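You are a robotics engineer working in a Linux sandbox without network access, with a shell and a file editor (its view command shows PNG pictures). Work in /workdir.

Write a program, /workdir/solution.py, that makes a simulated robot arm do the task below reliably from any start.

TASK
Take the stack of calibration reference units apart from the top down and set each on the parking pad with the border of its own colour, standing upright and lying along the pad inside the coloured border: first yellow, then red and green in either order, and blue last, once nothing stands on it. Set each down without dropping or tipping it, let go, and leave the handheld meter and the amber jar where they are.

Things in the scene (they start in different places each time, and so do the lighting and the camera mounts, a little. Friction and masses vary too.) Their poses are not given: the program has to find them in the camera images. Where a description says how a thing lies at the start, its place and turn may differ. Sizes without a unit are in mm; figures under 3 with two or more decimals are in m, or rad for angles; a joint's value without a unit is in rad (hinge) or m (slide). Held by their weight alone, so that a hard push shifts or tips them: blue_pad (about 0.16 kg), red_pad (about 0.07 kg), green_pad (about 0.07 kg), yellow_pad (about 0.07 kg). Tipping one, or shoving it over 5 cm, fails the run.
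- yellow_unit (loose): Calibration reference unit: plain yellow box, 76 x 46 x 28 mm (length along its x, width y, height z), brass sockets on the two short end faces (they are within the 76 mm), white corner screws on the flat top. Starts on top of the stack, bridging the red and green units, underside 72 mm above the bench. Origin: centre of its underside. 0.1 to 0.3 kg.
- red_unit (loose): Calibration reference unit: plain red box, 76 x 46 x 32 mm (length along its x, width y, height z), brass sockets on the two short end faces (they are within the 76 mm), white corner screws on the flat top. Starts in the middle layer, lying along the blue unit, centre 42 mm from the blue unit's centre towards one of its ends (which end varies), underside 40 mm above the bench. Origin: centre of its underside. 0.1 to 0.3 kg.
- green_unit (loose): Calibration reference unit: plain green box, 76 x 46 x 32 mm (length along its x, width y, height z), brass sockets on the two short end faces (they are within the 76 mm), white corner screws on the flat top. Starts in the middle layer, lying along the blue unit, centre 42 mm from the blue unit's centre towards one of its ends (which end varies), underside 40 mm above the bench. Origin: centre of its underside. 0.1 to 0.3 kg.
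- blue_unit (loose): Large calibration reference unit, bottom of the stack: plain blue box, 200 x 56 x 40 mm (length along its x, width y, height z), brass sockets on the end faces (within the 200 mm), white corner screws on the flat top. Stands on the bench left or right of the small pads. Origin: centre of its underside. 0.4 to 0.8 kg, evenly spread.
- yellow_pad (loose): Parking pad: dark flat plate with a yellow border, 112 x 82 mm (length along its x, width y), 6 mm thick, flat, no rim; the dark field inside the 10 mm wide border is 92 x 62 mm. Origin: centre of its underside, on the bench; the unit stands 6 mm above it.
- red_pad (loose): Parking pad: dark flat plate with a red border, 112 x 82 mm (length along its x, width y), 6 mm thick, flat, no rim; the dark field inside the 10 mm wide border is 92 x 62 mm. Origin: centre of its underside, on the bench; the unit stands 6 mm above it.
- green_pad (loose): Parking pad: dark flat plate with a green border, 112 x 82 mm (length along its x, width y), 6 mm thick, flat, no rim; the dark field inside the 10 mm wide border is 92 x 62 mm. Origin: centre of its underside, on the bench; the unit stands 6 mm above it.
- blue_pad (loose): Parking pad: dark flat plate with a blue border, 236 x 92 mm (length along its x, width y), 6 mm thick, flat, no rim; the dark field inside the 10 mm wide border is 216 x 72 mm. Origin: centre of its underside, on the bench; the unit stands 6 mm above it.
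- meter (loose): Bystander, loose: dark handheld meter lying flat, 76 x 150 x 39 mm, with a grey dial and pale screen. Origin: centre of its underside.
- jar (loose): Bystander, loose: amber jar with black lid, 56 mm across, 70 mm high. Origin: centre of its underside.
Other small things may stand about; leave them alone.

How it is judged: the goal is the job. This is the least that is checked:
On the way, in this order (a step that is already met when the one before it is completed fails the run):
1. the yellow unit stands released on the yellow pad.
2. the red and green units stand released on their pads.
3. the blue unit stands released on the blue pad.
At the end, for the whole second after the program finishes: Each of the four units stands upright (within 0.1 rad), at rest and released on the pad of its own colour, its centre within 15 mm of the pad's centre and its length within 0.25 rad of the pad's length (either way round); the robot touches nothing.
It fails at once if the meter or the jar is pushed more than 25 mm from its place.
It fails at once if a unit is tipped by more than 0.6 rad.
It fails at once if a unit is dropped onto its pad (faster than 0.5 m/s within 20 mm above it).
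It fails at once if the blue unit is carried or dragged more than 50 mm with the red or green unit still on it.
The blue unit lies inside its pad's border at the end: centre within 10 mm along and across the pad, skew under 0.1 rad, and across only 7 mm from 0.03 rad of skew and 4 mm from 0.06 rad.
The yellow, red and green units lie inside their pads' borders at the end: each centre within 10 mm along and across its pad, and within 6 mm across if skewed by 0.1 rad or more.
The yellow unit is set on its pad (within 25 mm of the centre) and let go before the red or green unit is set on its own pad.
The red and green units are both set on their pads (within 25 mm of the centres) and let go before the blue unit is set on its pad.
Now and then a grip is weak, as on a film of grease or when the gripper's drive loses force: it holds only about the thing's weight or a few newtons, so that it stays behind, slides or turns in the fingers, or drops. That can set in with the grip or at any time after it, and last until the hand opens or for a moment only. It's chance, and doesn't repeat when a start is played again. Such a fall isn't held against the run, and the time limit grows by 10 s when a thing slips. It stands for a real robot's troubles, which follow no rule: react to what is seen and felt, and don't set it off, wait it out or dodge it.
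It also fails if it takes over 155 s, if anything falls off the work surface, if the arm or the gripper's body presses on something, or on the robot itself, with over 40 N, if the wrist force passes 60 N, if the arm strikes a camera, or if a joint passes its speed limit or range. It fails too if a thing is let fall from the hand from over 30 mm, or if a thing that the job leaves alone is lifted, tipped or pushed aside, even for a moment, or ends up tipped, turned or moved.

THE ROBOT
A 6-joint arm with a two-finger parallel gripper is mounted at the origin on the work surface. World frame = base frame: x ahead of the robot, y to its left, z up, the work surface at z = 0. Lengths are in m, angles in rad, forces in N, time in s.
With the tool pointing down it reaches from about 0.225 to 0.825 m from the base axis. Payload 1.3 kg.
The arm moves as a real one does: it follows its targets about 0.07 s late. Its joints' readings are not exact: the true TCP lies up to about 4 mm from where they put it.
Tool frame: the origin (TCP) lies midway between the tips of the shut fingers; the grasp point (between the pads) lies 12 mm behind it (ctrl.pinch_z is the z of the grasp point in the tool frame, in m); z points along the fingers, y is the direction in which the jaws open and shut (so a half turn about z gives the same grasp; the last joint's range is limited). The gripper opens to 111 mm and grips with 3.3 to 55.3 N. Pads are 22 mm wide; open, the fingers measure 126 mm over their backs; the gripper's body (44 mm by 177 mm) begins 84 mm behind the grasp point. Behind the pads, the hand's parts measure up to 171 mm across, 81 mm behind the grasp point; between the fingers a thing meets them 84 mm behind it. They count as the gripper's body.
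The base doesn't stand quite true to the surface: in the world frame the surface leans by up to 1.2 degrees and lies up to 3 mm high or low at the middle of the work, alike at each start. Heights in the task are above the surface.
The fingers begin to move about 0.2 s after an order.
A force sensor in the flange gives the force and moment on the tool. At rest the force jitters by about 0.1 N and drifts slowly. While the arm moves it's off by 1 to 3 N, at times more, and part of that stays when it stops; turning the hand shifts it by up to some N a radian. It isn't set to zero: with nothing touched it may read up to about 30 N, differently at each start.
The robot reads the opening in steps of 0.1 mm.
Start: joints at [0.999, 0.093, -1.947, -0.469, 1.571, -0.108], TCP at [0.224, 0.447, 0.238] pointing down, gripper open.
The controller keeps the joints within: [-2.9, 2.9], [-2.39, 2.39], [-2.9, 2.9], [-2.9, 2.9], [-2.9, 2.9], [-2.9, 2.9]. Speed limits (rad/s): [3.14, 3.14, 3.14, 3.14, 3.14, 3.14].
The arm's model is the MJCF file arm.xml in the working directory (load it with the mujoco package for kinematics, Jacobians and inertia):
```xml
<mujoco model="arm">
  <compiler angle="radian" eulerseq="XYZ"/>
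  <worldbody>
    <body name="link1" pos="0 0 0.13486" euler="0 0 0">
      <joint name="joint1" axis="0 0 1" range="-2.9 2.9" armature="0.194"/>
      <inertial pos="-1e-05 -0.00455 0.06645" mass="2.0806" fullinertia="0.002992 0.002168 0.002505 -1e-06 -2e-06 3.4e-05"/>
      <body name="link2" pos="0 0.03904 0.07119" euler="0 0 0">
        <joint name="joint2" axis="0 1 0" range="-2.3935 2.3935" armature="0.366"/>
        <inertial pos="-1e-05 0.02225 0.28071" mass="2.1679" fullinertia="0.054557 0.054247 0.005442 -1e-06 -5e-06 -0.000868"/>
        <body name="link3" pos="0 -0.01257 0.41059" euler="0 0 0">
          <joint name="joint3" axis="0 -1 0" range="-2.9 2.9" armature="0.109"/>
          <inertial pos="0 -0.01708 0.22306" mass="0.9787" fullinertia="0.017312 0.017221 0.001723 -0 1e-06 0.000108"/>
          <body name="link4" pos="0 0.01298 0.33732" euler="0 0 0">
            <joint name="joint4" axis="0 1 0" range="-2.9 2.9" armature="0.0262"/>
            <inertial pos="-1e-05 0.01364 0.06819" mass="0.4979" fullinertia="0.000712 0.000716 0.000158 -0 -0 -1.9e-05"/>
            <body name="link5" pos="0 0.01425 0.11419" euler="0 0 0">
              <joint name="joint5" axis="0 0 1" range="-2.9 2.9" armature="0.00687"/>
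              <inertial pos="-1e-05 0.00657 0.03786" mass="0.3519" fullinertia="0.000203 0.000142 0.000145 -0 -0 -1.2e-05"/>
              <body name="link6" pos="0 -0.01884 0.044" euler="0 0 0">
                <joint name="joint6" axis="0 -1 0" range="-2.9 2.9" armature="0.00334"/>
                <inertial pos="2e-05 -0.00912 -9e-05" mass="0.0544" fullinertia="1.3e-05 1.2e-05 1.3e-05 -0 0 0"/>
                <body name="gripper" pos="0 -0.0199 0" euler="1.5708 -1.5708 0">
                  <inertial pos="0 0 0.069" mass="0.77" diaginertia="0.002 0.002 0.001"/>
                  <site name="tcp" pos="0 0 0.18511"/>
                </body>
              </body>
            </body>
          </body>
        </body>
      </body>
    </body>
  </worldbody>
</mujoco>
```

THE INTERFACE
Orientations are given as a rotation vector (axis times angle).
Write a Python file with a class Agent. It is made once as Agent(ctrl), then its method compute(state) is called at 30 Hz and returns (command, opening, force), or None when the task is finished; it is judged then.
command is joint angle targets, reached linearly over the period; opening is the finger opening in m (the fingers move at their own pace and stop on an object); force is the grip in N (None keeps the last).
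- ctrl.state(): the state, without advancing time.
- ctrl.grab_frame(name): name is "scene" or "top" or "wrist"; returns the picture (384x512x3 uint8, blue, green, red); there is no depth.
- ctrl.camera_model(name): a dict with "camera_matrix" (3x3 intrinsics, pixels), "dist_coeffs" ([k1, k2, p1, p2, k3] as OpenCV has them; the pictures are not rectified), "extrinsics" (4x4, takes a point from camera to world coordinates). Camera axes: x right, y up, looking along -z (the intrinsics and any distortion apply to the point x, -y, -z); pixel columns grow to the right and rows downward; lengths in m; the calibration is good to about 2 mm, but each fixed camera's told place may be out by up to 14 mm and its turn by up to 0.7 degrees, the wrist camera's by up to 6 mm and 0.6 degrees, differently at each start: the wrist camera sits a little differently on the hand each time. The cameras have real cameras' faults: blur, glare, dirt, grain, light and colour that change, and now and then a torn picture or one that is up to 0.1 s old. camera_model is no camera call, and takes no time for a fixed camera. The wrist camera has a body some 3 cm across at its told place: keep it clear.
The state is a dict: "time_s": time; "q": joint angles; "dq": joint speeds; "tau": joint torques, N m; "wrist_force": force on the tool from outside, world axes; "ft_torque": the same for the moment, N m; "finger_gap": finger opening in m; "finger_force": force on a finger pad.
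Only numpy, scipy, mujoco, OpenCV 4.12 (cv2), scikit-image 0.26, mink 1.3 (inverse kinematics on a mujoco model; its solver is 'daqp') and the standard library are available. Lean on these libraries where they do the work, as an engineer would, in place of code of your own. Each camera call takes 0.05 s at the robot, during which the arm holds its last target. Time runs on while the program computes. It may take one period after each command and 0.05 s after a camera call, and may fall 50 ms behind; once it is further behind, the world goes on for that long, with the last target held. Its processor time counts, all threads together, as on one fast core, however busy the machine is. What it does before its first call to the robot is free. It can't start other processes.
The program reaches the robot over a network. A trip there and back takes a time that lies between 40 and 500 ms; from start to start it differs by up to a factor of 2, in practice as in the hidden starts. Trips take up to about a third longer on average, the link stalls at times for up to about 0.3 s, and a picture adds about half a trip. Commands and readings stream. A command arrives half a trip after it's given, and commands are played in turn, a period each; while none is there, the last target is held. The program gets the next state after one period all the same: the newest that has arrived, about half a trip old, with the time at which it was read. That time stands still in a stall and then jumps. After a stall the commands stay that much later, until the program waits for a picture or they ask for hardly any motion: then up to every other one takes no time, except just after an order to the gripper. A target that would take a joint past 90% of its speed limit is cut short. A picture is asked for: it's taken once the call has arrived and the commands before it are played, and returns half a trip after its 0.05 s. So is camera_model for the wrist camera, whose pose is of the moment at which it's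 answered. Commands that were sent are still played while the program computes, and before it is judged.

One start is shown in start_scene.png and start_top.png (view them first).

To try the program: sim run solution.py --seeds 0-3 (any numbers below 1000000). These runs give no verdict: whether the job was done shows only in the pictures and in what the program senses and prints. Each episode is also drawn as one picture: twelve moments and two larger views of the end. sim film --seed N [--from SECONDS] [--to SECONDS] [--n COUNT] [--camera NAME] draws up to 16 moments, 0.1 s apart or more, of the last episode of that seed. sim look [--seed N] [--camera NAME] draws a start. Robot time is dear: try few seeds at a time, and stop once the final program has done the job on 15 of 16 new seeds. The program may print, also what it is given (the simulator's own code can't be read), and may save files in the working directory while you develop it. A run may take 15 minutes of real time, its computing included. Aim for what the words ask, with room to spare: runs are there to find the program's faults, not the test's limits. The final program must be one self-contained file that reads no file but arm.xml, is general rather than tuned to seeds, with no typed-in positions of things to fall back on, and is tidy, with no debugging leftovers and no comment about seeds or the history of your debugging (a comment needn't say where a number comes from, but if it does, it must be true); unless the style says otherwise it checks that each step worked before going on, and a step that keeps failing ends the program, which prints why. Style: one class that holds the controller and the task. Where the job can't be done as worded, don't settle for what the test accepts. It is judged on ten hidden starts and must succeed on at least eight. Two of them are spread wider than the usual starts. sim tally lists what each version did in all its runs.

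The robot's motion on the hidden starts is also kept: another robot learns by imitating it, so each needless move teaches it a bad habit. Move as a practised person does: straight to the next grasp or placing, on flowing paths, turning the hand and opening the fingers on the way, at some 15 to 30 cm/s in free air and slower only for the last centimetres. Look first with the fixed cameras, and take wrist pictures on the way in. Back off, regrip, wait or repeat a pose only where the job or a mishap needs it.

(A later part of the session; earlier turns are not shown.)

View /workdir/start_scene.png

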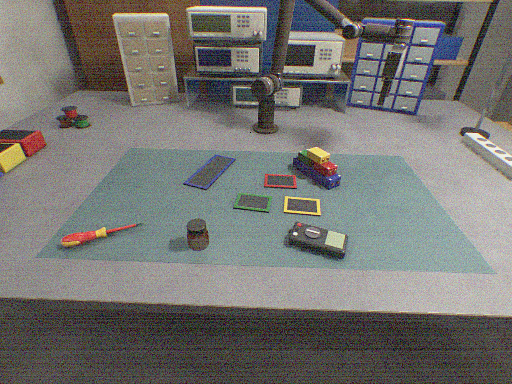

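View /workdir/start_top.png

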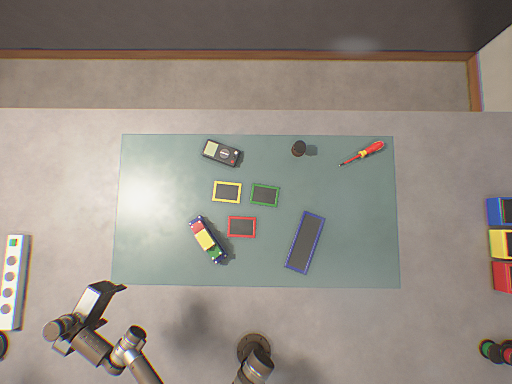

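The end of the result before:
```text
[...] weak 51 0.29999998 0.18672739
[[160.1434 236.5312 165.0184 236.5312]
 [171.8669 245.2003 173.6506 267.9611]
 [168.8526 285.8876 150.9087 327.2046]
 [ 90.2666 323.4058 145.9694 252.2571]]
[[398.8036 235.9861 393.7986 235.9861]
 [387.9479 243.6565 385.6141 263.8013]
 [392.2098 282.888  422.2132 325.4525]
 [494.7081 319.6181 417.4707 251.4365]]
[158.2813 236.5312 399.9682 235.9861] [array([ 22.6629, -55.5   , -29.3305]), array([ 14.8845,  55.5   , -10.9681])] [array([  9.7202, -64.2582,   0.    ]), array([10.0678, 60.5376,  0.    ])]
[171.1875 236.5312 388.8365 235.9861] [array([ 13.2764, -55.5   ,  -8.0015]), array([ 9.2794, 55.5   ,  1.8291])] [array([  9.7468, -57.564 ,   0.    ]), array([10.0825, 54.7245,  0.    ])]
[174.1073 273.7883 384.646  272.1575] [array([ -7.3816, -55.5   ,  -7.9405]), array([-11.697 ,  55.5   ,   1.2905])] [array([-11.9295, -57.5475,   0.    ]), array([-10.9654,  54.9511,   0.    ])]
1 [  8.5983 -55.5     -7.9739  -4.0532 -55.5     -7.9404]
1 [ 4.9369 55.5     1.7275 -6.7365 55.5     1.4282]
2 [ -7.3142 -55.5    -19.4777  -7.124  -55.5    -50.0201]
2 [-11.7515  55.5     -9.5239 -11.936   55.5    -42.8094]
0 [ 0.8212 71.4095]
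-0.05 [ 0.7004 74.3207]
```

```bash
cd /workdir; sed -i '/^K=m/,$d' dev/fing.py; cat >> dev/fing.py <<'E'
def geom(p,sg):
    h=.111066/2; p=p*1e-3
    A=[[.011,h+.006,p[0]],[.011,h+.002,p[0]]],[[.011,h,p[1]],[-.011,h,p[1]]],[[-.011,h,p[1]],[p[2],h,-.04]],[[p[3],h+p[5],-.06],[.011,h+p[4],p[0]]]
    return np.array(A)*[1,sg,1]
def res(x,o,p):
    D=np.eye(4);D[:3,:3]=R.from_rotvec(x[3:]*1e-3).as_matrix();D[:3,3]=x[:3]*1e-3; mm=dict(m,extrinsics=M@D); r=[]
    for (pts,ns,ids,_),sg in zip(o,(-1,1)):
        G=geom(p,sg); u=np.linspace(0,1,5)[None,:,None]; uv=project(mm,G[:,:1]*(1-u)+G[:,1:]*u)[ids]
        a,b=uv[:,1],uv[:,3]; d=b-a; n=np.stack([d[:,1],-d[:,0]],1)/np.linalg.norm(d,axis=1)[:,None]; r.append(((pts-a)*n).sum(1))
    return np.concatenate(r+[x/[3,3,3,4,4,4]])
obs=obs[:30];N=30
for z0 in (0,):
  f=lambda z:np.concatenate([res(z[6+6*i:12+6*i],obs[i],np.r_[z0,-1,z[2:6]]) for i in range(N)]+[z[:2]])
  r=least_squares(f,np.r_[0,0,-11,11,7,12.,np.zeros(6*N)],loss='soft_l1',max_nfev=25)
  X=r.x[6:].reshape(-1,6); print(r.x[:6],X.mean(0),X.std(0)); F=r.fun[:-2].reshape(N,-1); print(np.median(F,0).round(1),np.median(abs(F)))
E
python3 dev/fing.py
```

```text
weak 9 0.29999998 0.17665403
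weak 48 0.27769265 0.19718583
weak 51 0.29999998 0.18672739
[ 0.      0.     -9.6529  7.3307  6.2956 13.0771] [ 0.9033  1.4531 -1.5287  0.1262 -3.0146 -1.5922] [2.1148 2.6396 2.5223 3.2205 3.2673 4.0136]
[-0.2 -0.2 -0.2 -0.3  0.1  0.   0.1  0.1  0.1  0.1  0.   0.2  0.1  0.1 -0.   0.2 -0.5 -0.3 -0.4 -0.2 -0.3 -0.3 -0.1 -0.2  0.1  0.   0.1  0.2  0.1  0.1  0.2  0.1  0.3  0.4  0.4  0.4 -0.2 -0.2 -0.1
 -0.2 -0.1 -0.1 -0.   0.   0.   0.1  0.1  0.2  0.2  0.3  0.3  0.3  0.2  0.4  0.4  0.4  0.5  0.5  0.5  0.5 -0.5 -0.5 -0.1  0.1 -0.  -0.4 -0.2  0.1  0.1 -0.2 -0.3 -0.1  1.1  1.   1.   0.9  0.7  0.7
  0.5  0.5  0.4  0.3  0.2  0.1  0.  -0.  -0.1 -0.2 -0.3 -0.5 -0.5 -0.6 -0.3 -0.2 -0.2 -0.2 -0.1 -0.1 -0.1  0.1  0.1  0.1  0.1  0.2  0.2  0.3  0.3  0.4  0.4  0.4  0.4  0.5  0.1  0.7 -0.5  0.  -0.6
 -0.3] 0.27695737886975635
```

```bash
cd /workdir; cat > solution.py <<'E'
"""Take the stack of reference units apart and park each unit on its own pad.

Seeing: cameras, bench, hand, pads and units form a tree of frames with one joint
Gaussian uncertainty. The top camera finds the things; every later picture refines the
whole tree by matching the things' predicted outlines to colour edges (an iterated
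Kalman update). The fingers are outlined too, which calibrates the wrist camera.

Moving: the task is a generator that lays down straight legs, one point per period.
A sliding window smooths them into flowing paths, and mink turns them into joint targets.
"""
from collections import deque
from itertools import product

import cv2
import mink
import mujoco
import numpy as np
from scipy.spatial.transform import Rotation

RATE = 30
UNIT_SIZE = {"yellow": np.array([0.076, 0.046, 0.028]), "red": np.array([0.076, 0.046, 0.032]),
             "green": np.array([0.076, 0.046, 0.032]), "blue": np.array([0.200, 0.056, 0.040])}
PAD_SIZE = {"yellow_pad": (0.112, 0.082), "red_pad": (0.112, 0.082),
            "green_pad": (0.112, 0.082), "blue_pad": (0.236, 0.092)}
PAD_HEIGHT, BORDER = 0.006, 0.010
SOCKET = 0.002            # how far the brass sockets stand out of an end face
FRAMES = ["bench", "top", "hand", "wrist", "fingers", "stack", *PAD_SIZE, *UNIT_SIZE]

CELL = 0.004              # grid of the plan view in which things are first searched for
GRID = np.stack(np.meshgrid(np.arange(0.2, 0.88, CELL), np.arange(-0.6, 0.6, CELL), indexing="ij"), -1)

FREE_SPEED, VERTICAL_SPEED, TOUCH_SPEED = 0.28, 0.16, 0.02   # m/s
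TURN_SPEED = 1.3          # rad/s
SMOOTHING = 14            # periods over which the legs of a path are blended
CLEAR_HEIGHT = 0.10       # hand and load travel this high: over the jar and the rest of the stack
TIP_CLEARANCE = 0.006     # fingertips stay this far above a unit's underside
JAW_SLACK = 0.026         # the jaws open this much wider than the unit
MAX_WRIST_TURN = 2.3      # rad from straight ahead
DOWN = np.diag([1.0, -1.0, -1.0, 1.0])


def frame(position=(0, 0, 0), angles=(0, 0, 0)):
    """Homogeneous transform from a position and yaw, pitch, roll."""
    matrix = np.eye(4)
    matrix[:3, :3] = Rotation.from_euler("ZYX", angles).as_matrix()
    matrix[:3, 3] = position
    return matrix


def nudge(twist):
    """Homogeneous transform from a small shift and a rotation vector."""
    matrix = np.eye(4)
    matrix[:3, :3] = cv2.Rodrigues(twist[3:])[0]
    matrix[:3, 3] = twist[:3]
    return matrix


def apply(matrix, points):
    return points @ matrix[:3, :3].T + matrix[:3, 3]


def wrap(angle, period=2 * np.pi):
    return (angle + period / 2) % period - period / 2


def heading(matrix):
    return np.arctan2(matrix[1, 0], matrix[0, 0])


def project(lens, points):
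    """Pixels of points given in camera axes, and the pixels' derivatives by those points."""
    flip = np.array([1.0, -1.0, -1.0])
    pixels, jacobian = cv2.projectPoints(points * flip, np.zeros(3), np.zeros(3),
                                         lens["camera_matrix"], lens["dist_coeffs"])
    return pixels.reshape(-1, 2), jacobian[:, 3:6].reshape(-1, 2, 3) * flip


def sample(image, pixels):
    return cv2.remap(image, pixels.astype(np.float32), None, cv2.INTER_LINEAR, borderMode=cv2.BORDER_REPLICATE)


def tint(image, name):
    """How strongly each pixel shows the named thing's colour, whatever the brightness."""
    b, g, r = cv2.split(image)
    brightness = (b + g + r) / 3 + 20
    if name == "fingers":
        return -np.log(brightness)
    if name.startswith("yellow"):
        excess = np.minimum(r, g) - b - 0.5 * np.abs(r - g)
    elif name.startswith("red"):
        excess = r - g - np.abs(g - b)
    elif name.startswith("green"):
        excess = g - np.maximum(r, b)
    else:
        excess = b - g - 0.5 * np.abs(g - r)
    return np.clip(excess / brightness, 0, 0.6)


def templates(length, width, hollow):
    """Zero-mean plan-view filters for a coloured rectangle or border, by heading."""
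    reach = int(np.hypot(length, width) / 2 / CELL) + 5
    u, v = np.mgrid[-reach:reach + 1, -reach:reach + 1] * CELL
    bank = {}
    for yaw in np.linspace(0, np.pi, 36 if length > 0.15 else 18, endpoint=False):
        along, across = u * np.cos(yaw) + v * np.sin(yaw), v * np.cos(yaw) - u * np.sin(yaw)
        outside = np.maximum(abs(along) - length / 2, abs(across) - width / 2)
        if hollow:
            outside = np.maximum(outside, -outside - BORDER)
        colour = np.clip(0.5 - outside / CELL, 0, 1)
        rest = (outside > CELL / 2) & (outside < 3.5 * CELL)
        bank[yaw] = (colour / colour.sum() - rest / rest.sum()).astype(np.float32)
    return bank


def body_half(unit):
    """Half sizes of a unit's coloured body."""
    return UNIT_SIZE[unit] / 2 - (SOCKET, 0, 0)


def box_outline(half, eye):
    """Silhouette of a box seen from eye, as (start, end, a point on the coloured side)."""
    edges = []
    for axis, first, second in product(range(3), (-1, 1), (-1, 1)):
        i, j = (axis + 1) % 3, (axis + 2) % 3
        if (first * eye[i] > half[i]) != (second * eye[j] > half[j]):
            middle, span = np.zeros(3), np.eye(3)[axis] * half[axis]
            middle[[i, j]] = first * half[i], second * half[j]
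            edges.append((middle - span, middle + span, np.zeros(3)))
    return edges


def border_outline(length, width):
    """Outer and inner edges of a pad's border."""
    signs = np.array([[1, 1, 0], [-1, 1, 0], [-1, -1, 0], [1, -1, 0]])
    outer, middle, inner = (signs * (length / 2 - inset, width / 2 - inset, 0) for inset in (0, BORDER / 2, BORDER))
    return [(ring[i - 1], ring[i], (middle[i - 1] + middle[i]) / 2) for ring in (outer, inner) for i in range(4)]


def finger_outline(gap):
    """Edges of the fingers that the wrist camera sees against the bench, in the tool frame."""
    edges = np.array([[(11, 6, 0), (11, 2, 0)], [(11, 0, -1), (-11, 0, -1)],
                      [(-11, 0, -1), (-9.7, 0, -40)], [(7.3, 13, -60), (11, 6.3, 0)]]) / 1000
    inside = np.array([0, 0.003, -0.02])
    return [tuple((point + (0, gap / 2, 0)) * (1, side, 1) for point in (start, end, inside))
            for side in (-1, 1) for start, end in edges]


def crosses_box(eye, points, half):
    """Which lines of sight from eye to points pass through a box centred on the origin."""
    rays = points - eye + 1e-12
    near, far = (-half - eye) / rays, (half - eye) / rays
    enter, leave = np.minimum(near, far).max(1), np.maximum(near, far).min(1)
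    return (enter < leave) & (enter < 1) & (leave > 0)


class Agent:
    def __init__(self, ctrl):
        cv2.setNumThreads(1)
        self.ctrl = ctrl
        model = mujoco.MjModel.from_xml_path("arm.xml")
        self.arm, self.probe = mink.Configuration(model), mink.Configuration(model)
        self.tcp_task = mink.FrameTask("tcp", "site", position_cost=1.0, orientation_cost=1.0)
        self.limits = [mink.ConfigurationLimit(model)]
        self.banks = {pad: templates(*size, hollow=True) for pad, size in PAD_SIZE.items()}
        self.banks["yellow"] = templates(*UNIT_SIZE["yellow"][:2], hollow=False)
        self.window = np.hanning(SMOOTHING + 2)[1:-1]
        self.window /= self.window.sum()

        self.pose, self.parent = {}, {}
        self.cov = np.zeros((6 * len(FRAMES),) * 2)
        self.lens = {camera: ctrl.camera_model(camera) for camera in ("top", "wrist")}
        self.state = ctrl.state()
        self.told_hand = self.tcp()
        self.picture_gap = self.state["finger_gap"]
        self.define("bench", "world", np.eye(4), (0, 0, 0.003, 0.012, 0.012, 0))
        self.define("top", "world", self.lens["top"]["extrinsics"], (0.008,) * 3 + (0.007,) * 3)
        self.define("hand", "world", self.told_hand, np.zeros(6))
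        self.define("wrist", "hand", np.linalg.inv(self.told_hand) @ self.lens["wrist"]["extrinsics"],
                    (0.003,) * 3 + (0.005,) * 3)
        self.define("fingers", "hand", np.eye(4), np.zeros(6))

        self.arm.update(self.state["q"])
        upright = self.told_hand @ DOWN
        start = np.r_[upright[:3, 3], Rotation.from_matrix(upright[:3, :3]).as_euler("ZYX")]
        self.trail = deque([start] * SMOOTHING, maxlen=SMOOTHING)
        self.forces = deque(maxlen=4)
        self.opening, self.grip = 0.111, 25.0
        self.script = self.run()

    def compute(self, state):
        self.state = state
        self.forces.append(state["wrist_force"][2])
        try:
            next(self.script)
        except StopIteration:
            return None
        except RuntimeError as reason:
            print(f"Giving up: {reason}.")
            return None
        point = self.window @ np.array(self.trail)
        self.tcp_task.set_target(mink.SE3.from_matrix(frame(point[:3], point[3:]) @ DOWN))
        for _ in range(2):
            step = mink.solve_ik(self.arm, [self.tcp_task], 1.0, "daqp", 1e-5, limits=self.limits)
            self.arm.integrate_inplace(step, 1.0)
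        return self.arm.q, self.opening, self.grip

    # ---- The task ----

    def run(self):
        self.survey()
        for unit in ("yellow", "red", "green", "blue"):
            for _ in range(4):
                if (yield from self.pick(unit)) and (yield from self.place(unit)):
                    break
                raise RuntimeError("mishap")
        yield from self.rise(CLEAR_HEIGHT)
        yield from self.settle()

    def pick(self, unit):
        """Look at the unit on the way in, and grip it across its width. True if it is in hand."""
        size = UNIT_SIZE[unit]
        self.opening = size[1] + JAW_SLACK
        self.grip = 45.0 if unit == "blue" else 25.0
        grasp = frame((0, 0, TIP_CLEARANCE - size[2] / 2))
        hover = self.waypoint(self.aim(unit) @ grasp)
        hover[2] = max(hover[2] + size[2] + 0.035, CLEAR_HEIGHT)
        yield from self.rise(CLEAR_HEIGHT)
        yield from self.move(hover, FREE_SPEED)
        yield from self.settle(2)
        self.loosen(unit, (0.002, 0.002, 0, 0, 0, 0.02))
        if unit not in self.look(unit):
            return False

        target = self.waypoint(self.aim(unit) @ grasp)
        unloaded = self.state["wrist_force"][2]
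        above = target + (0, 0, size[2] + 0.010, 0, 0, 0)
        for leg in (self.move(above, VERTICAL_SPEED), self.move(target, VERTICAL_SPEED * 0.7), self.wait(6)):
            if not (yield from self.unless(lambda: self.forces[-1] > unloaded + 8, leg)):
                self.halt()
                return False
        self.opening = 0.0
        for _ in range(2 * RATE):
            yield from self.wait(1)
            if self.state["finger_force"] > 0.6 * self.grip:
                break
        if not self.holding(unit):
            return False
        seat = np.linalg.inv(frame(target[:3], target[3:]) @ DOWN) @ self.aim(unit)
        self.define(unit, "hand", seat, (0.004, 0.0005, 0.004, 0.005, 0.08, 0.005))
        return True

    def place(self, unit):
        """Carry the held unit to its pad, look, touch down and let go. True if it is parked."""
        pad, size = unit + "_pad", UNIT_SIZE[unit]

        def landing():
            parked = self.aim(pad) @ frame((0, 0, size[2] / 2))
            upright = np.linalg.inv(self.pose[unit]) @ DOWN
            return self.waypoint(parked, upright)

        def lost():
            return not self.holding(unit)

        hover = landing() + (0, 0, CLEAR_HEIGHT - PAD_HEIGHT, 0, 0, 0)
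        if unit == "blue":
            # The long unit hides its pad from straight above, so the picture is taken short of it.
            way = hover[:2] - self.trail[-1][:2]
            hover[:2] -= way * min(1, 0.11 / np.linalg.norm(way))
        for leg in (self.rise(hover[2]), self.move(hover, FREE_SPEED), self.settle(2)):
            if not (yield from self.unless(lost, leg)):
                return False
        self.loosen(pad, (0.001, 0.001, 0, 0, 0, 0.005))
        seen = self.look(unit, pad)
        if not {unit, pad} <= seen:
            return False

        target = landing()
        unloaded = self.state["wrist_force"][2]
        legs = (self.move(target + (0, 0, 0.06, 0, 0, 0), FREE_SPEED * 0.8),
                self.move(target + (0, 0, 0.008, 0, 0, 0), VERTICAL_SPEED),
                self.move(target - (0, 0, 0.010, 0, 0, 0), TOUCH_SPEED), self.settle(8))
        for leg in legs:
            if not (yield from self.unless(lambda: lost() or self.touching(unloaded), leg)):
                break
        self.halt()
        self.note = target
        if lost():
            return False
        self.opening = size[1] + JAW_SLACK
        resting = np.linalg.inv(self.aim("bench")) @ self.tcp() @ self.pose[unit]
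        self.define(unit, "bench", frame((*resting[:2, 3], PAD_HEIGHT + size[2] / 2), (heading(resting), 0, 0)),
                    (0.003, 0.003, 0.0003, 0.002, 0.002, 0.03))
        yield from self.wait(6)
        seen = self.look(pad, unit)
        for _ in range(RATE):
            if self.state["finger_gap"] > size[1] + 0.008:
                break
            yield from self.wait(1)
        return unit in seen and self.parked(unit)

    def touching(self, unloaded):
        return min(list(self.forces)[-2:]) > unloaded + 3.5

    def holding(self, unit):
        return abs(self.state["finger_gap"] - UNIT_SIZE[unit][1]) < 0.005

    def parked(self, unit):
        """Whether the unit stands upright with all its corners inside its pad's border."""
        pad = unit + "_pad"
        on_pad = self.relative(pad, unit)
        corners = apply(on_pad, np.array(list(product((-1, 1), (-1, 1), (-1,)))) * UNIT_SIZE[unit] / 2)
        field = np.array(PAD_SIZE[pad]) / 2 - BORDER
        return on_pad[2, 2] > 0.99 and (abs(corners[:, :2]) < field - 0.001).all()

    # ---- Moving: a point is (x, y, z, yaw, pitch, roll) of the downward-pointing hand ----

    def tcp(self):
        self.probe.update(self.state["q"])
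        return self.probe.get_transform_frame_to_world("tcp", "site").as_matrix()

    def waypoint(self, goal, offset=np.eye(4)):
        """The point for goal @ offset, with goal either way round, whichever turns the wrist less."""
        options = []
        for half_turn in (0, np.pi):
            hand = goal @ frame(angles=(half_turn, 0, 0)) @ offset
            point = np.r_[hand[:3, 3], Rotation.from_matrix(hand[:3, :3]).as_euler("ZYX")]
            bearing = np.arctan2(point[1], point[0])
            twist = wrap(point[3] - bearing)
            point[3] = bearing + twist
            options.append((abs(point[3] - self.trail[-1][3]) + 10 * max(0, abs(twist) - MAX_WRIST_TURN), point))
        return min(options, key=lambda option: option[0])[1]

    def move(self, goal, speed):
        start = self.trail[-1]
        duration = max(np.linalg.norm(goal[:3] - start[:3]) / speed, abs(goal[3:] - start[3:]).max() / TURN_SPEED)
        for point in np.linspace(start, goal, max(1, round(duration * RATE)) + 1)[1:]:
            self.trail.append(point)
            yield

    def rise(self, height):
        goal = self.trail[-1].copy()
        if height > goal[2]:
            goal[2] = height
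            yield from self.move(goal, VERTICAL_SPEED)

    def wait(self, periods):
        for _ in range(periods):
            self.trail.append(self.trail[-1])
            yield

    def settle(self, extra=0):
        yield from self.wait(SMOOTHING + extra)

    def halt(self):
        """Stop on a contact, at the height at which it was felt."""
        point = self.window @ np.array(self.trail)
        point[2] = max(point[2], self.tcp()[2, 3])
        self.trail.extend([point] * SMOOTHING)

    @staticmethod
    def unless(alarm, motion):
        """Run a motion until the alarm is raised. True if it ran to its end."""
        for _ in motion:
            yield
            if alarm():
                return False
        return True

    # ---- The tree of frames ----

    def block(self, name):
        start = 6 * FRAMES.index(name)
        return slice(start, start + 6)

    def define(self, name, parent, pose, spread):
        """Start a frame afresh; spread holds standard deviations along and about its own axes."""
        self.pose[name], self.parent[name] = pose, parent
        self.cov[self.block(name), :] = self.cov[:, self.block(name)] = 0
        self.loosen(name, spread)

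    def loosen(self, name, spread):
        self.cov[self.block(name), self.block(name)] += np.diag(np.square(spread))

    def chain(self, name):
        return [] if name == "world" else self.chain(self.parent[name]) + [name]

    def world(self, name):
        return np.eye(4) if name == "world" else self.world(self.parent[name]) @ self.pose[name]

    def relative(self, base, name):
        return np.linalg.inv(self.world(base)) @ self.world(name)

    def aim(self, name):
        """A frame's pose in the terms of the joint readings, as of the last wrist picture."""
        return self.told_hand @ self.relative("hand", name)

    # ---- Seeing ----

    def survey(self):
        """Find the pads and the stack with the top camera, and the fingers with the wrist camera."""
        for _ in range(4):
            image = self.grab("top")
            if self.find_layout(image) and all([self.register(image, "top", name) for name in (*PAD_SIZE, "yellow")]):
                break
        else:
            raise RuntimeError("the top camera does not show the stack and all four pads")
        for unit in ("red", "green", "blue"):
            self.register(image, "top", unit)
        if not any(self.register(self.grab("wrist"), "wrist", "fingers") for _ in range(2)):
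            print("The fingers are hard to see: starting with the wrist camera's told mount.")

    def grab(self, camera):
        image = self.ctrl.grab_frame(camera).astype(np.float32)
        self.state = self.ctrl.state()
        if camera == "wrist":
            self.told_hand, self.picture_gap = self.tcp(), self.state["finger_gap"]
            self.define("hand", "world", self.told_hand, (0.002,) * 3 + (0.004,) * 3)
        return cv2.GaussianBlur(image, (0, 0), 0.6 if camera == "top" else 0.9)

    def look(self, *wanted):
        """Refine the wanted things, and all else in view, from a wrist picture. Returns those seen."""
        for _ in range(3):
            image = self.grab("wrist")
            names = [*wanted, *(name for name in (*UNIT_SIZE, *PAD_SIZE) if name not in wanted)]
            seen = {name for name in names if self.register(image, "wrist", name)}
            if seen.issuperset(wanted):
                break
        return seen

    def plan_view(self, image, camera, height):
        """The picture resampled on GRID, for things at one height above the bench."""
        coarse = cv2.resize(GRID, None, fx=0.2, fy=0.2)
        points = np.dstack([coarse, np.full(coarse.shape[:2], height)]).reshape(-1, 3)
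        pixels, _ = project(self.lens[camera], apply(self.relative(camera, "bench"), points))
        return sample(image, cv2.resize(pixels.reshape(coarse.shape), GRID.shape[1::-1]))

    def find_layout(self, image):
        """First guesses for the pads and the stack, by template matching in plan views."""
        low, high = self.plan_view(image, "top", PAD_HEIGHT), self.plan_view(image, "top", 0.1)
        found = {}
        for name, bank in self.banks.items():
            colour = tint(high if name == "yellow" else low, name)
            peaks = {yaw: cv2.minMaxLoc(cv2.filter2D(colour, -1, kernel, borderType=cv2.BORDER_CONSTANT))
                     for yaw, kernel in bank.items()}
            yaw = max(peaks, key=lambda angle: peaks[angle][1])
            _, score, _, (column, row) = peaks[yaw]
            if score < 0.08:
                return False
            found[name] = frame((*GRID[row, column], 0), (yaw, 0, 0))
        for pad in PAD_SIZE:
            self.define(pad, "bench", found[pad] @ frame((0, 0, PAD_HEIGHT)), (0.04, 0.04, 0.0002, 0.001, 0.001, 0.2))
        self.define("stack", "bench", found["yellow"], (0.04, 0.04, 0, 0, 0, 0.2))

        # The red and green units show beyond the ends of the yellow one.
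        patch = np.array(list(product((0.05, 0.06, 0.07), (-0.012, 0, 0.012), (0.072,))))
        votes = {}
        for end in (-1, 1):
            pixels, _ = project(self.lens["top"], apply(self.relative("top", "stack"), patch * (end, 1, 1)))
            colours = sample(image, pixels[None])
            votes[end] = (tint(colours, "red") - tint(colours, "green")).mean()
        red_end = max(votes, key=votes.get)
        layers = {"blue": (0, 0), "red": (0.042 * red_end, 0.04), "green": (-0.042 * red_end, 0.04), "yellow": (0, 0.072)}
        for unit, (along, underside) in layers.items():
            self.define(unit, "stack", frame((along, 0, underside + UNIT_SIZE[unit][2] / 2)),
                        (0.003, 0.003, 0.0003, 0.002, 0.002, 0.05))
        return True

    def outline(self, camera, name):
        """Points on the visible outline of a thing, in its own frame, and their outward picture normals."""
        view = self.relative(camera, name)
        if name in UNIT_SIZE:
            edges = box_outline(body_half(name), np.linalg.inv(view)[:3, 3])
        else:
            edges = finger_outline(self.picture_gap) if name == "fingers" else border_outline(*PAD_SIZE[name])
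        rows = []
        for start, end, inside in edges:
            length = np.linalg.norm(end - start)
            for share in np.linspace(0.15, 0.85, int(np.clip(length / 0.005, 4, 16))):
                point = start + share * (end - start)
                rows.append((point, point + (end - start) / length * 0.001, inside))
        rows = np.array(rows)
        seen = apply(view, rows)
        pixels = project(self.lens[camera], seen.reshape(-1, 3))[0].reshape(-1, 3, 2)
        normals = (pixels[:, 1] - pixels[:, 0])[:, ::-1] * (1, -1)
        normals *= np.sign(np.sum(normals * (pixels[:, 0] - pixels[:, 2]), 1))[:, None]
        normals /= np.linalg.norm(normals, axis=1)[:, None] + 1e-12
        depth = -seen[:, 0, 2]
        keep = (depth > 0.05) & (np.linalg.norm(seen[:, 0, :2], axis=1) < 1.2 * depth)
        keep &= ((pixels[:, 0] > 6) & (pixels[:, 0] < (505, 377))).all(1)
        if name != "fingers" and keep.any():
            keep &= ~self.obscured(camera, name, seen[:, 0])
        return rows[keep, 0], normals[keep]

    def obscured(self, camera, name, points):
        """Which of a thing's points, given in camera axes, are hidden or blend into its own pad's border."""
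        boxes = [(self.relative(unit, camera), body_half(unit) + (0.003, 0.002, -0.001))
                 for unit in UNIT_SIZE if unit != name and unit in self.pose]
        if camera == "wrist":
            parts = [((0, side * (self.picture_gap / 2 + 0.006), -0.04), (0.013, 0.007, 0.042)) for side in (-1, 1)]
            parts.append(((0, 0, -0.11), (0.024, 0.09, 0.035)))
            boxes += [(frame(np.negative(centre)) @ self.pose["wrist"], np.array(half)) for centre, half in parts]
        hidden = np.any([crosses_box(into[:3, 3], apply(into, points), half) for into, half in boxes], axis=0)
        if name in UNIT_SIZE:
            into = self.relative(name + "_pad", camera)
            rays = points @ into[:3, :3].T
            behind = into[:2, 3] - rays[:, :2] * into[2, 3] / rays[:, 2:]
            outside = (abs(behind) - np.array(PAD_SIZE[name + "_pad"]) / 2).max(1)
            hidden |= abs(outside + BORDER / 2) < BORDER / 2 + 0.002
        return hidden

    def linearise(self, camera, name, points):
        """Pixels of a thing's points, and their derivatives by every frame's twist."""
        seen = apply(self.relative(camera, name), points)
        pixels, by_point = project(self.lens[camera], seen)
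        jacobian = np.zeros((len(points), 2, len(self.cov)))
        thing_side = set(self.chain(name))
        for link in thing_side ^ set(self.chain(camera)):
            pose = self.relative(camera, link)
            by_turn = np.cross((seen - pose[:3, 3])[:, None], by_point)
            both = np.concatenate([by_point @ pose[:3, :3], by_turn @ pose[:3, :3]], axis=2)
            jacobian[:, :, self.block(link)] = both if link in thing_side else -both
        return pixels, jacobian

    def best_shift(self, colour, pixels, normals, jacobian):
        """The plausible shift of an outline in the picture that lays it best on colour edges."""
        spread = jacobian.mean(0) @ self.cov @ jacobian.mean(0).T + 4 * np.eye(2)
        reach = int(min(35, 1.8 * np.sqrt(spread.diagonal().max())))
        shifts = 2 * np.mgrid[-reach:reach + 1, -reach:reach + 1].reshape(2, -1).T
        moved = pixels[::2] + shifts[:, None]
        contrast = sample(colour, moved - 2.5 * normals[::2]) - sample(colour, moved + 2.5 * normals[::2])
        penalty = 0.002 * np.sum(shifts @ np.linalg.inv(spread) * shifts, 1)
        return shifts[np.argmax(np.clip(contrast, -0.25, 0.25).mean(1) - penalty)]

    @staticmethod
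    def find_edges(image, colour, pixels, normals, reach, span):
        """Along each normal, the pixel at which the thing's colour ends, and whether there is one."""
        steps = np.arange(-reach - span, reach + span + 0.1, 0.25)
        lines = pixels[:, None] + steps[:, None] * normals[:, None]
        half = round(span / 0.25)
        tints, colours = sample(colour, lines), sample(image, lines)
        fall = tints[:, :-2 * half] - tints[:, 2 * half:]
        change = np.linalg.norm(colours[:, :-2 * half] - colours[:, 2 * half:], axis=2)
        best = np.argmax(fall * change, axis=1)
        rows = np.arange(len(best))
        return lines[rows, best + half], (fall[rows, best] > 0.05) & (best > 0) & (best < fall.shape[1] - 1)

    def register(self, image, camera, name):
        """Fit one thing's outline to a picture and update all frames. False, with no change, if it doesn't fit."""
        points, normals = self.outline(camera, name)
        if len(points) < 10:
            return False
        colour, prior, twist = tint(image, name), dict(self.pose), np.zeros(len(self.cov))
        noise, span, reaches = (1.2, 1.0, (3, 2, 2)) if camera == "top" else (1.5, 1.5, (7, 5, 3))
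        for reach in reaches:
            pixels, jacobian = self.linearise(camera, name, points)
            shift = self.best_shift(colour, pixels, normals, jacobian) if reach == 7 else 0
            edges, found = self.find_edges(image, colour, pixels + shift, normals, reach, span)
            rows = np.einsum("ni,nij->nj", normals, jacobian)[found]
            gaps = np.sum((edges - pixels) * normals, 1)[found] + rows @ twist
            cross, misfit = rows @ self.cov, np.zeros(len(gaps))
            for _ in range(3):
                gain = np.linalg.solve(cross @ rows.T + np.diag(noise ** 2 * (1 + misfit ** 2)), cross).T
                twist = gain @ gaps
                misfit = gaps - rows @ twist
            share = np.sum(abs(misfit) < 1.5) / len(points)
            self.pose = {link: pose @ nudge(twist[self.block(link)]) for link, pose in prior.items()}
            points, normals = self.outline(camera, name)
            if len(points) < 10 or share < 0.25:
                break
        self.debug = (share, edges[found], misfit)
        if share < 0.5 or len(points) < 10:
            self.pose = prior
            return False
        self.cov -= gain @ cross
        self.cov = (self.cov + self.cov.T) / 2
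        return True
E
cat > dev/off.py <<'E'
import sys,pickle,glob,time; sys.path.insert(0,'.')
import solution as S; from solution import *
np.set_printoptions(precision=1,suppress=True,linewidth=200)
def six(T): return np.r_[T[:3,3],Rotation.from_matrix(T[:3,:3]).as_rotvec()]*1e3
class C:
    def __init__(s,d): s.p=d['pics']; s.i=2
    def camera_model(s,n): return [p for p in s.p if p['name']==n][0]['m']
    def state(s): return s.p[s.i]['st']
    def grab_frame(s,n): return s.p[0 if n=='top' else s.i]['im']
def draw(a,im,cam):
    im=cv2.resize(im,None,fx=2,fy=2,interpolation=cv2.INTER_CUBIC)
    for n in [*UNIT_SIZE,*PAD_SIZE,'fingers']:
        if n not in a.pose: continue
        p,_=a.outline(cam,n)
        if len(p):
            for u in a.linearise(cam,n,p)[0]: cv2.circle(im,tuple(np.round((u*2+.5)*8).astype(int)),10,(255,0,255),-1,cv2.LINE_AA,3)
    return im
if __name__=='__main__':
  for k,f in enumerate(sorted(glob.glob('data/h_*'))):
    c=C(pickle.load(open(f,'rb'))); a=Agent(c); M0=a.pose['wrist']; T0=a.pose['top']
    reg=a.register; L=[]
    def r(im,cam,n):
        a.debug=None; ok=reg(im,cam,n)
        if a.debug: L.append('%s:%.2f/%.2f'%(n,a.debug[0],np.median(abs(a.debug[2]))))
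        return ok
    a.register=r
    t=time.time(); a.survey(); print('survey %.2f'%(time.time()-t),L,six(np.linalg.inv(M0)@a.pose['wrist'])); ims=[]
    for c.i in range(3,10):
        L.clear(); t=time.time(); s=a.look(); print('%.3f'%(time.time()-t),' '.join(L)); print('   hand',six(np.linalg.inv(a.told_hand)@a.pose['hand']),'mount',six(np.linalg.inv(M0)@a.pose['wrist']),'bench',six(a.pose['bench']),'top',six(np.linalg.inv(T0)@a.pose['top']))
        ims.append(draw(a,c.p[c.i]['im'],'wrist'))
    for u in UNIT_SIZE: print(u,six(a.relative('blue',u)))
    cv2.imwrite(f'pics/m{k}.png',np.vstack([np.hstack(ims[1:3]),np.hstack(ims[3:5])]))
E
OMP_NUM_THREADS=1 OPENBLAS_NUM_THREADS=1 python3 dev/off.py
```

View /workdir/pics/m0.png

```text
survey 0.34 ['yellow_pad:1.00/0.25', 'red_pad:1.00/0.24', 'green_pad:1.00/0.24', 'blue_pad:1.00/0.25', 'yellow:0.86/0.26', 'red:0.78/0.36', 'green:0.91/0.39', 'blue:0.96/0.54', 'fingers:0.89/0.25'] [ 4.4  2.8 -1.5  1.7 -3.5 -2.2]
0.040 yellow:0.98/0.61 red:0.96/0.27 green:0.95/0.34 blue:0.71/0.64 green_pad:0.97/0.27
   hand [-0.5  0.8 -0.3  0.5 -0.5 -0.6] mount [ 4.4  2.9 -1.6  1.1 -3.4 -1.8] bench [-0.   0.  -1.3 15.5  7.1 -0. ] top [ 1.6  7.4  3.6  2.  -7.3  0.4]
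0.038 yellow:0.80/0.64 red:1.00/0.34 green:0.94/0.28 blue:0.75/0.78 green_pad:1.00/0.46
   hand [-0.6  0.3  0.4  0.3  0.4 -0.8] mount [ 4.4  2.8 -1.5  1.6 -3.2 -1.6] bench [ 0.   0.  -1.1 17.4  6.5 -0. ] top [ 1.7  8.2  4.3  1.8 -7.7 -0.6]
0.051 yellow:0.91/0.28 red:0.49/0.65 green:0.25/0.88 blue:0.43/0.73 red_pad:1.00/0.60 green_pad:1.00/0.26
   hand [ 1.  -3.1  3.5 -0.9 -3.2  3. ] mount [ 5.   3.5 -1.7 -2.2 -0.6 -2.9] bench [ 0.  -0.  -0.3 16.2  5.2 -0. ] top [ 2.7  5.3  6.   4.2 -7.8  4.7]
0.031 yellow_pad:0.95/0.95 red_pad:0.91/0.50
   hand [ 3.1 -0.3  0.8 -1.2  3.5  4.4] mount [ 4.8  2.8 -1.4  2.3 -2.4 -4.1] bench [ 0.  -0.   1.  12.9  7.6 -0. ] top [ 3.9  4.3  2.1  5.  -8.7  6.5]
0.027 yellow_pad:0.81/0.99 red_pad:1.00/0.50
   hand [-1.9  0.8  1.6 -0.6  0.2  2.7] mount [ 4.8  2.8 -1.5  2.1 -2.3 -4.5] bench [ 0.  -0.   1.7 12.9  8.2 -0. ] top [ 3.6  4.1  2.6  4.9 -8.5  7.1]
0.040 blue:1.00/0.46 yellow_pad:0.80/0.51 red_pad:0.90/0.28 green_pad:1.00/0.25
   hand [-0.3 -0.4  0.6  0.   0.7  2. ] mount [ 4.7  2.6 -1.5  3.2 -2.6 -3.9] bench [ 0.  -0.   1.8 12.2  8.3  0. ] top [ 3.7  3.9  2.3  5.3 -8.3  6.5]
0.019 blue_pad:0.99/0.25
   hand [-0.3  0.2 -1.   0.2 -0.3  0.6] mount [ 4.7  2.7 -1.5  3.1 -2.7 -4.2] bench [ 0.  -0.   1.5 10.5  8.3  0. ] top [ 3.7  3.7  2.2  5.5 -8.4  6.5]
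yellow [ 3.   2.  65.8  0.2  0.2 15.1]
red [-42.3   2.   35.9   0.1   0.3 -20.3]
green [ 42.2  -1.1  35.9   0.1   0.3 -27.5]
blue [ 0. -0.  0. -0.  0.  0.]
survey 0.36 ['yellow_pad:1.00/0.24', 'red_pad:1.00/0.24', 'green_pad:1.00/0.24', 'blue_pad:1.00/0.25', 'yellow:0.86/0.22', 'red:0.77/0.25', 'green:0.74/0.42', 'blue:0.85/0.47', 'fingers:0.98/0.28'] [-0.   4.3  0.7  1.7 -0.   3. ]
0.038 yellow:0.84/0.78 red:0.92/0.30 green:0.88/0.58 blue:0.56/0.32
   hand [-0.   0.6 -0.1 -0.6  0.8  1.2] mount [0.1 4.2 0.8 2.6 0.1 2.3] bench [ 0.  -0.  -0.6 -9.6 -0.8 -0. ] top [ 2.2 -5.   4.  -6.4 -0.8  5.7]
0.026 yellow:0.73/0.50 red:1.00/0.46 blue:0.94/0.74
   hand [ 3.8  0.5  1.5 -0.2 -1.  -0.6] mount [0.1 4.3 0.7 1.4 0.2 2.3] bench [  0.    0.   -0.5 -10.8  -1.7  -0. ] top [ 4.7 -4.6  4.1 -6.6 -2.   5.3]
0.042 yellow:0.96/0.48 red:0.97/0.27 green:0.69/0.50 blue:0.96/0.27 yellow_pad:0.60/1.31
   hand [1.3 1.5 0.6 2.5 0.2 3.8] mount [ 1.1  4.9  0.8 -1.6  5.2  0.5] bench [ 0.  -0.  -0.9 -2.7  1.  -0. ] top [ 2.  -5.3 -1.7 -5.3 -1.2 11.9]
0.039 blue:0.00/nan yellow_pad:0.93/0.77 red_pad:1.00/0.45 green_pad:1.00/0.55
   hand [-4.3  2.3  0.4 -3.9 -3.8  0.3] mount [ 1.1  5.2  0.6 -3.4  5.1 -0.2] bench [ 0.   0.   1.  -1.   5.9 -0. ] top [-0.8 -6.6 -8.2 -5.7 -0.6 11.2]
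0.036 yellow_pad:0.81/1.21 red_pad:0.99/0.50 green_pad:1.00/0.24
   hand [-3.7 -0.8  1.9 -1.6 -3.5 -0.8] mount [ 0.7  5.3  0.4 -4.4  3.4  0.8] bench [ 0.   0.   2.3 -1.9  7.  -0. ] top [-1.9 -6.5 -9.  -4.9 -0.3 13.4]
0.032 yellow_pad:0.86/0.72 red_pad:0.92/0.72 green_pad:0.94/0.25
   hand [-0.6  1.4  0.5 -0.4 -1.5 -0.3] mount [ 0.8  5.4  0.3 -4.8  3.6  0.2] bench [ 0.   0.   2.5 -2.1  7.1 -0. ] top [-2.2 -6.9 -9.2 -5.1 -0.4 12.2]
0.018 blue_pad:1.00/0.25
   hand [ 0.5 -1.2 -1.3  0.7  0.1 -0.1] mount [ 1.1  5.4  0.4 -4.6  4.8 -0.2] bench [ 0.   0.   2.6 -0.4  8.3 -0. ] top [-1.9 -7.  -8.9 -5.6 -0.4 10.6]
yellow [ -0.9  -0.2  66.   -0.2  -0.  -18.3]
red [42.2  0.3 35.9  0.  -0.3 -0.3]
green [-40.9   1.3  36.1   0.1  -0.5  31.6]
blue [ 0.  0.  0. -0. -0.  0.]
survey 0.33 ['yellow_pad:1.00/0.24', 'red_pad:1.00/0.24', 'green_pad:1.00/0.25', 'blue_pad:1.00/0.25', 'yellow:0.89/0.30', 'red:0.71/0.24', 'green:0.87/0.14', 'blue:0.64/0.51', 'fingers:0.94/0.46'] [-1.1  3.6 -1.7  2.2 -3.2 -6.9]
0.059 yellow:0.96/0.54 red:0.92/0.22 green:0.88/0.54 blue:0.39/0.41 yellow_pad:0.56/1.48 red_pad:0.62/1.24 green_pad:0.93/0.38
   hand [ 0.3  0.3  0.  -1.2 -1.4  3.6] mount [-0.8  3.9 -1.8  0.5 -2.4 -9.2] bench [ 0.   0.   0.4  1.4  8.6 -0. ] top [ 3.6 -5.6 -2.3 -4.1  2.4 11. ]
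0.049 yellow:0.84/0.76 red:0.92/0.25 green:0.79/0.50 blue:0.44/0.36 yellow_pad:0.44/1.76 red_pad:0.60/0.83
   hand [ 0.4  0.1  0.3  0.6 -0.1  0.3] mount [-0.8  4.  -1.8  0.4 -2.3 -9.2] bench [ 0.   0.   0.3  1.1  8.6 -0. ] top [ 3.9 -5.6 -2.1 -4.1  2.3 11. ]
0.056 yellow:0.90/0.77 red:0.54/1.02 green:0.34/1.20 blue:0.51/1.20 yellow_pad:0.58/0.98 red_pad:0.66/0.55 green_pad:0.97/0.49
   hand [1.  1.5 0.9 0.2 1.3 6.8] mount [ -0.5   3.8  -1.7   1.8  -1.1 -10.6] bench [ 0.   0.   0.5 -0.9  9.5 -0. ] top [ 5.4 -3.   0.8 -6.3  4.3 16.9]
0.050 yellow:0.85/0.32 red:0.80/0.69 green:0.90/0.51 blue:0.35/0.90 yellow_pad:0.44/1.56 red_pad:1.00/0.23
   hand [ 0.7 -0.2 -2.   0.3 -0.5 -0.3] mount [ -0.6   3.8  -1.7   1.7  -1.3 -10.5] bench [ 0.   0.   0.1 -2.7 10.1 -0. ] top [ 5.5 -3.2  0.1 -6.2  4.2 17.2]
0.042 blue:0.85/0.32 red_pad:0.66/0.75 green_pad:0.93/0.29 blue_pad:1.00/0.18
   hand [ 2.1 -0.2  1.7 -4.5  0.3  5.5] mount [ -1.    3.7  -1.7   2.8  -4.2 -10.9] bench [ 0.   0.   0.1 -4.3  9.  -0. ] top [ 4.3 -3.5  0.9 -5.1  3.5 18.9]
0.042 blue:0.47/0.80 red_pad:0.56/1.01 green_pad:0.86/0.56 blue_pad:1.00/0.44
   hand [ 0.7  0.2  1.2 -2.4  1.3  3.3] mount [ -1.1   3.6  -1.6   3.1  -4.9 -10.9] bench [-0.  -0.  -0.6 -5.2  6.8 -0. ] top [ 4.6 -3.6 -0.2 -4.8  4.1 19.6]
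0.035 red_pad:0.39/1.38 green_pad:0.48/1.01 blue_pad:0.99/0.50
   hand [-0.2  2.   1.  -1.1 -0.3  1.2] mount [ -1.2   3.7  -1.7   2.7  -5.2 -11.1] bench [-0.   0.  -0.5 -6.6  6.4 -0. ] top [ 4.3 -3.6 -0.2 -4.8  4.2 19.7]
yellow [-1.6 -4.8 66.   0.2  0.2 45.6]
red [ 40.3  -2.3  36.1   0.4   0.1 131. ]
green [-39.5 -10.9  36.1   0.4   0.1 104.2]
blue [ 0. -0.  0. -0.  0. -0.]
numpy/_core/fromnumeric.py:3860: RuntimeWarning: Mean of empty slice.
  return _methods._mean(a, axis=axis, dtype=dtype,
numpy/_core/_methods.py:144: RuntimeWarning: invalid value encountered in scalar divide
  ret = ret.dtype.type(ret / rcount)
```

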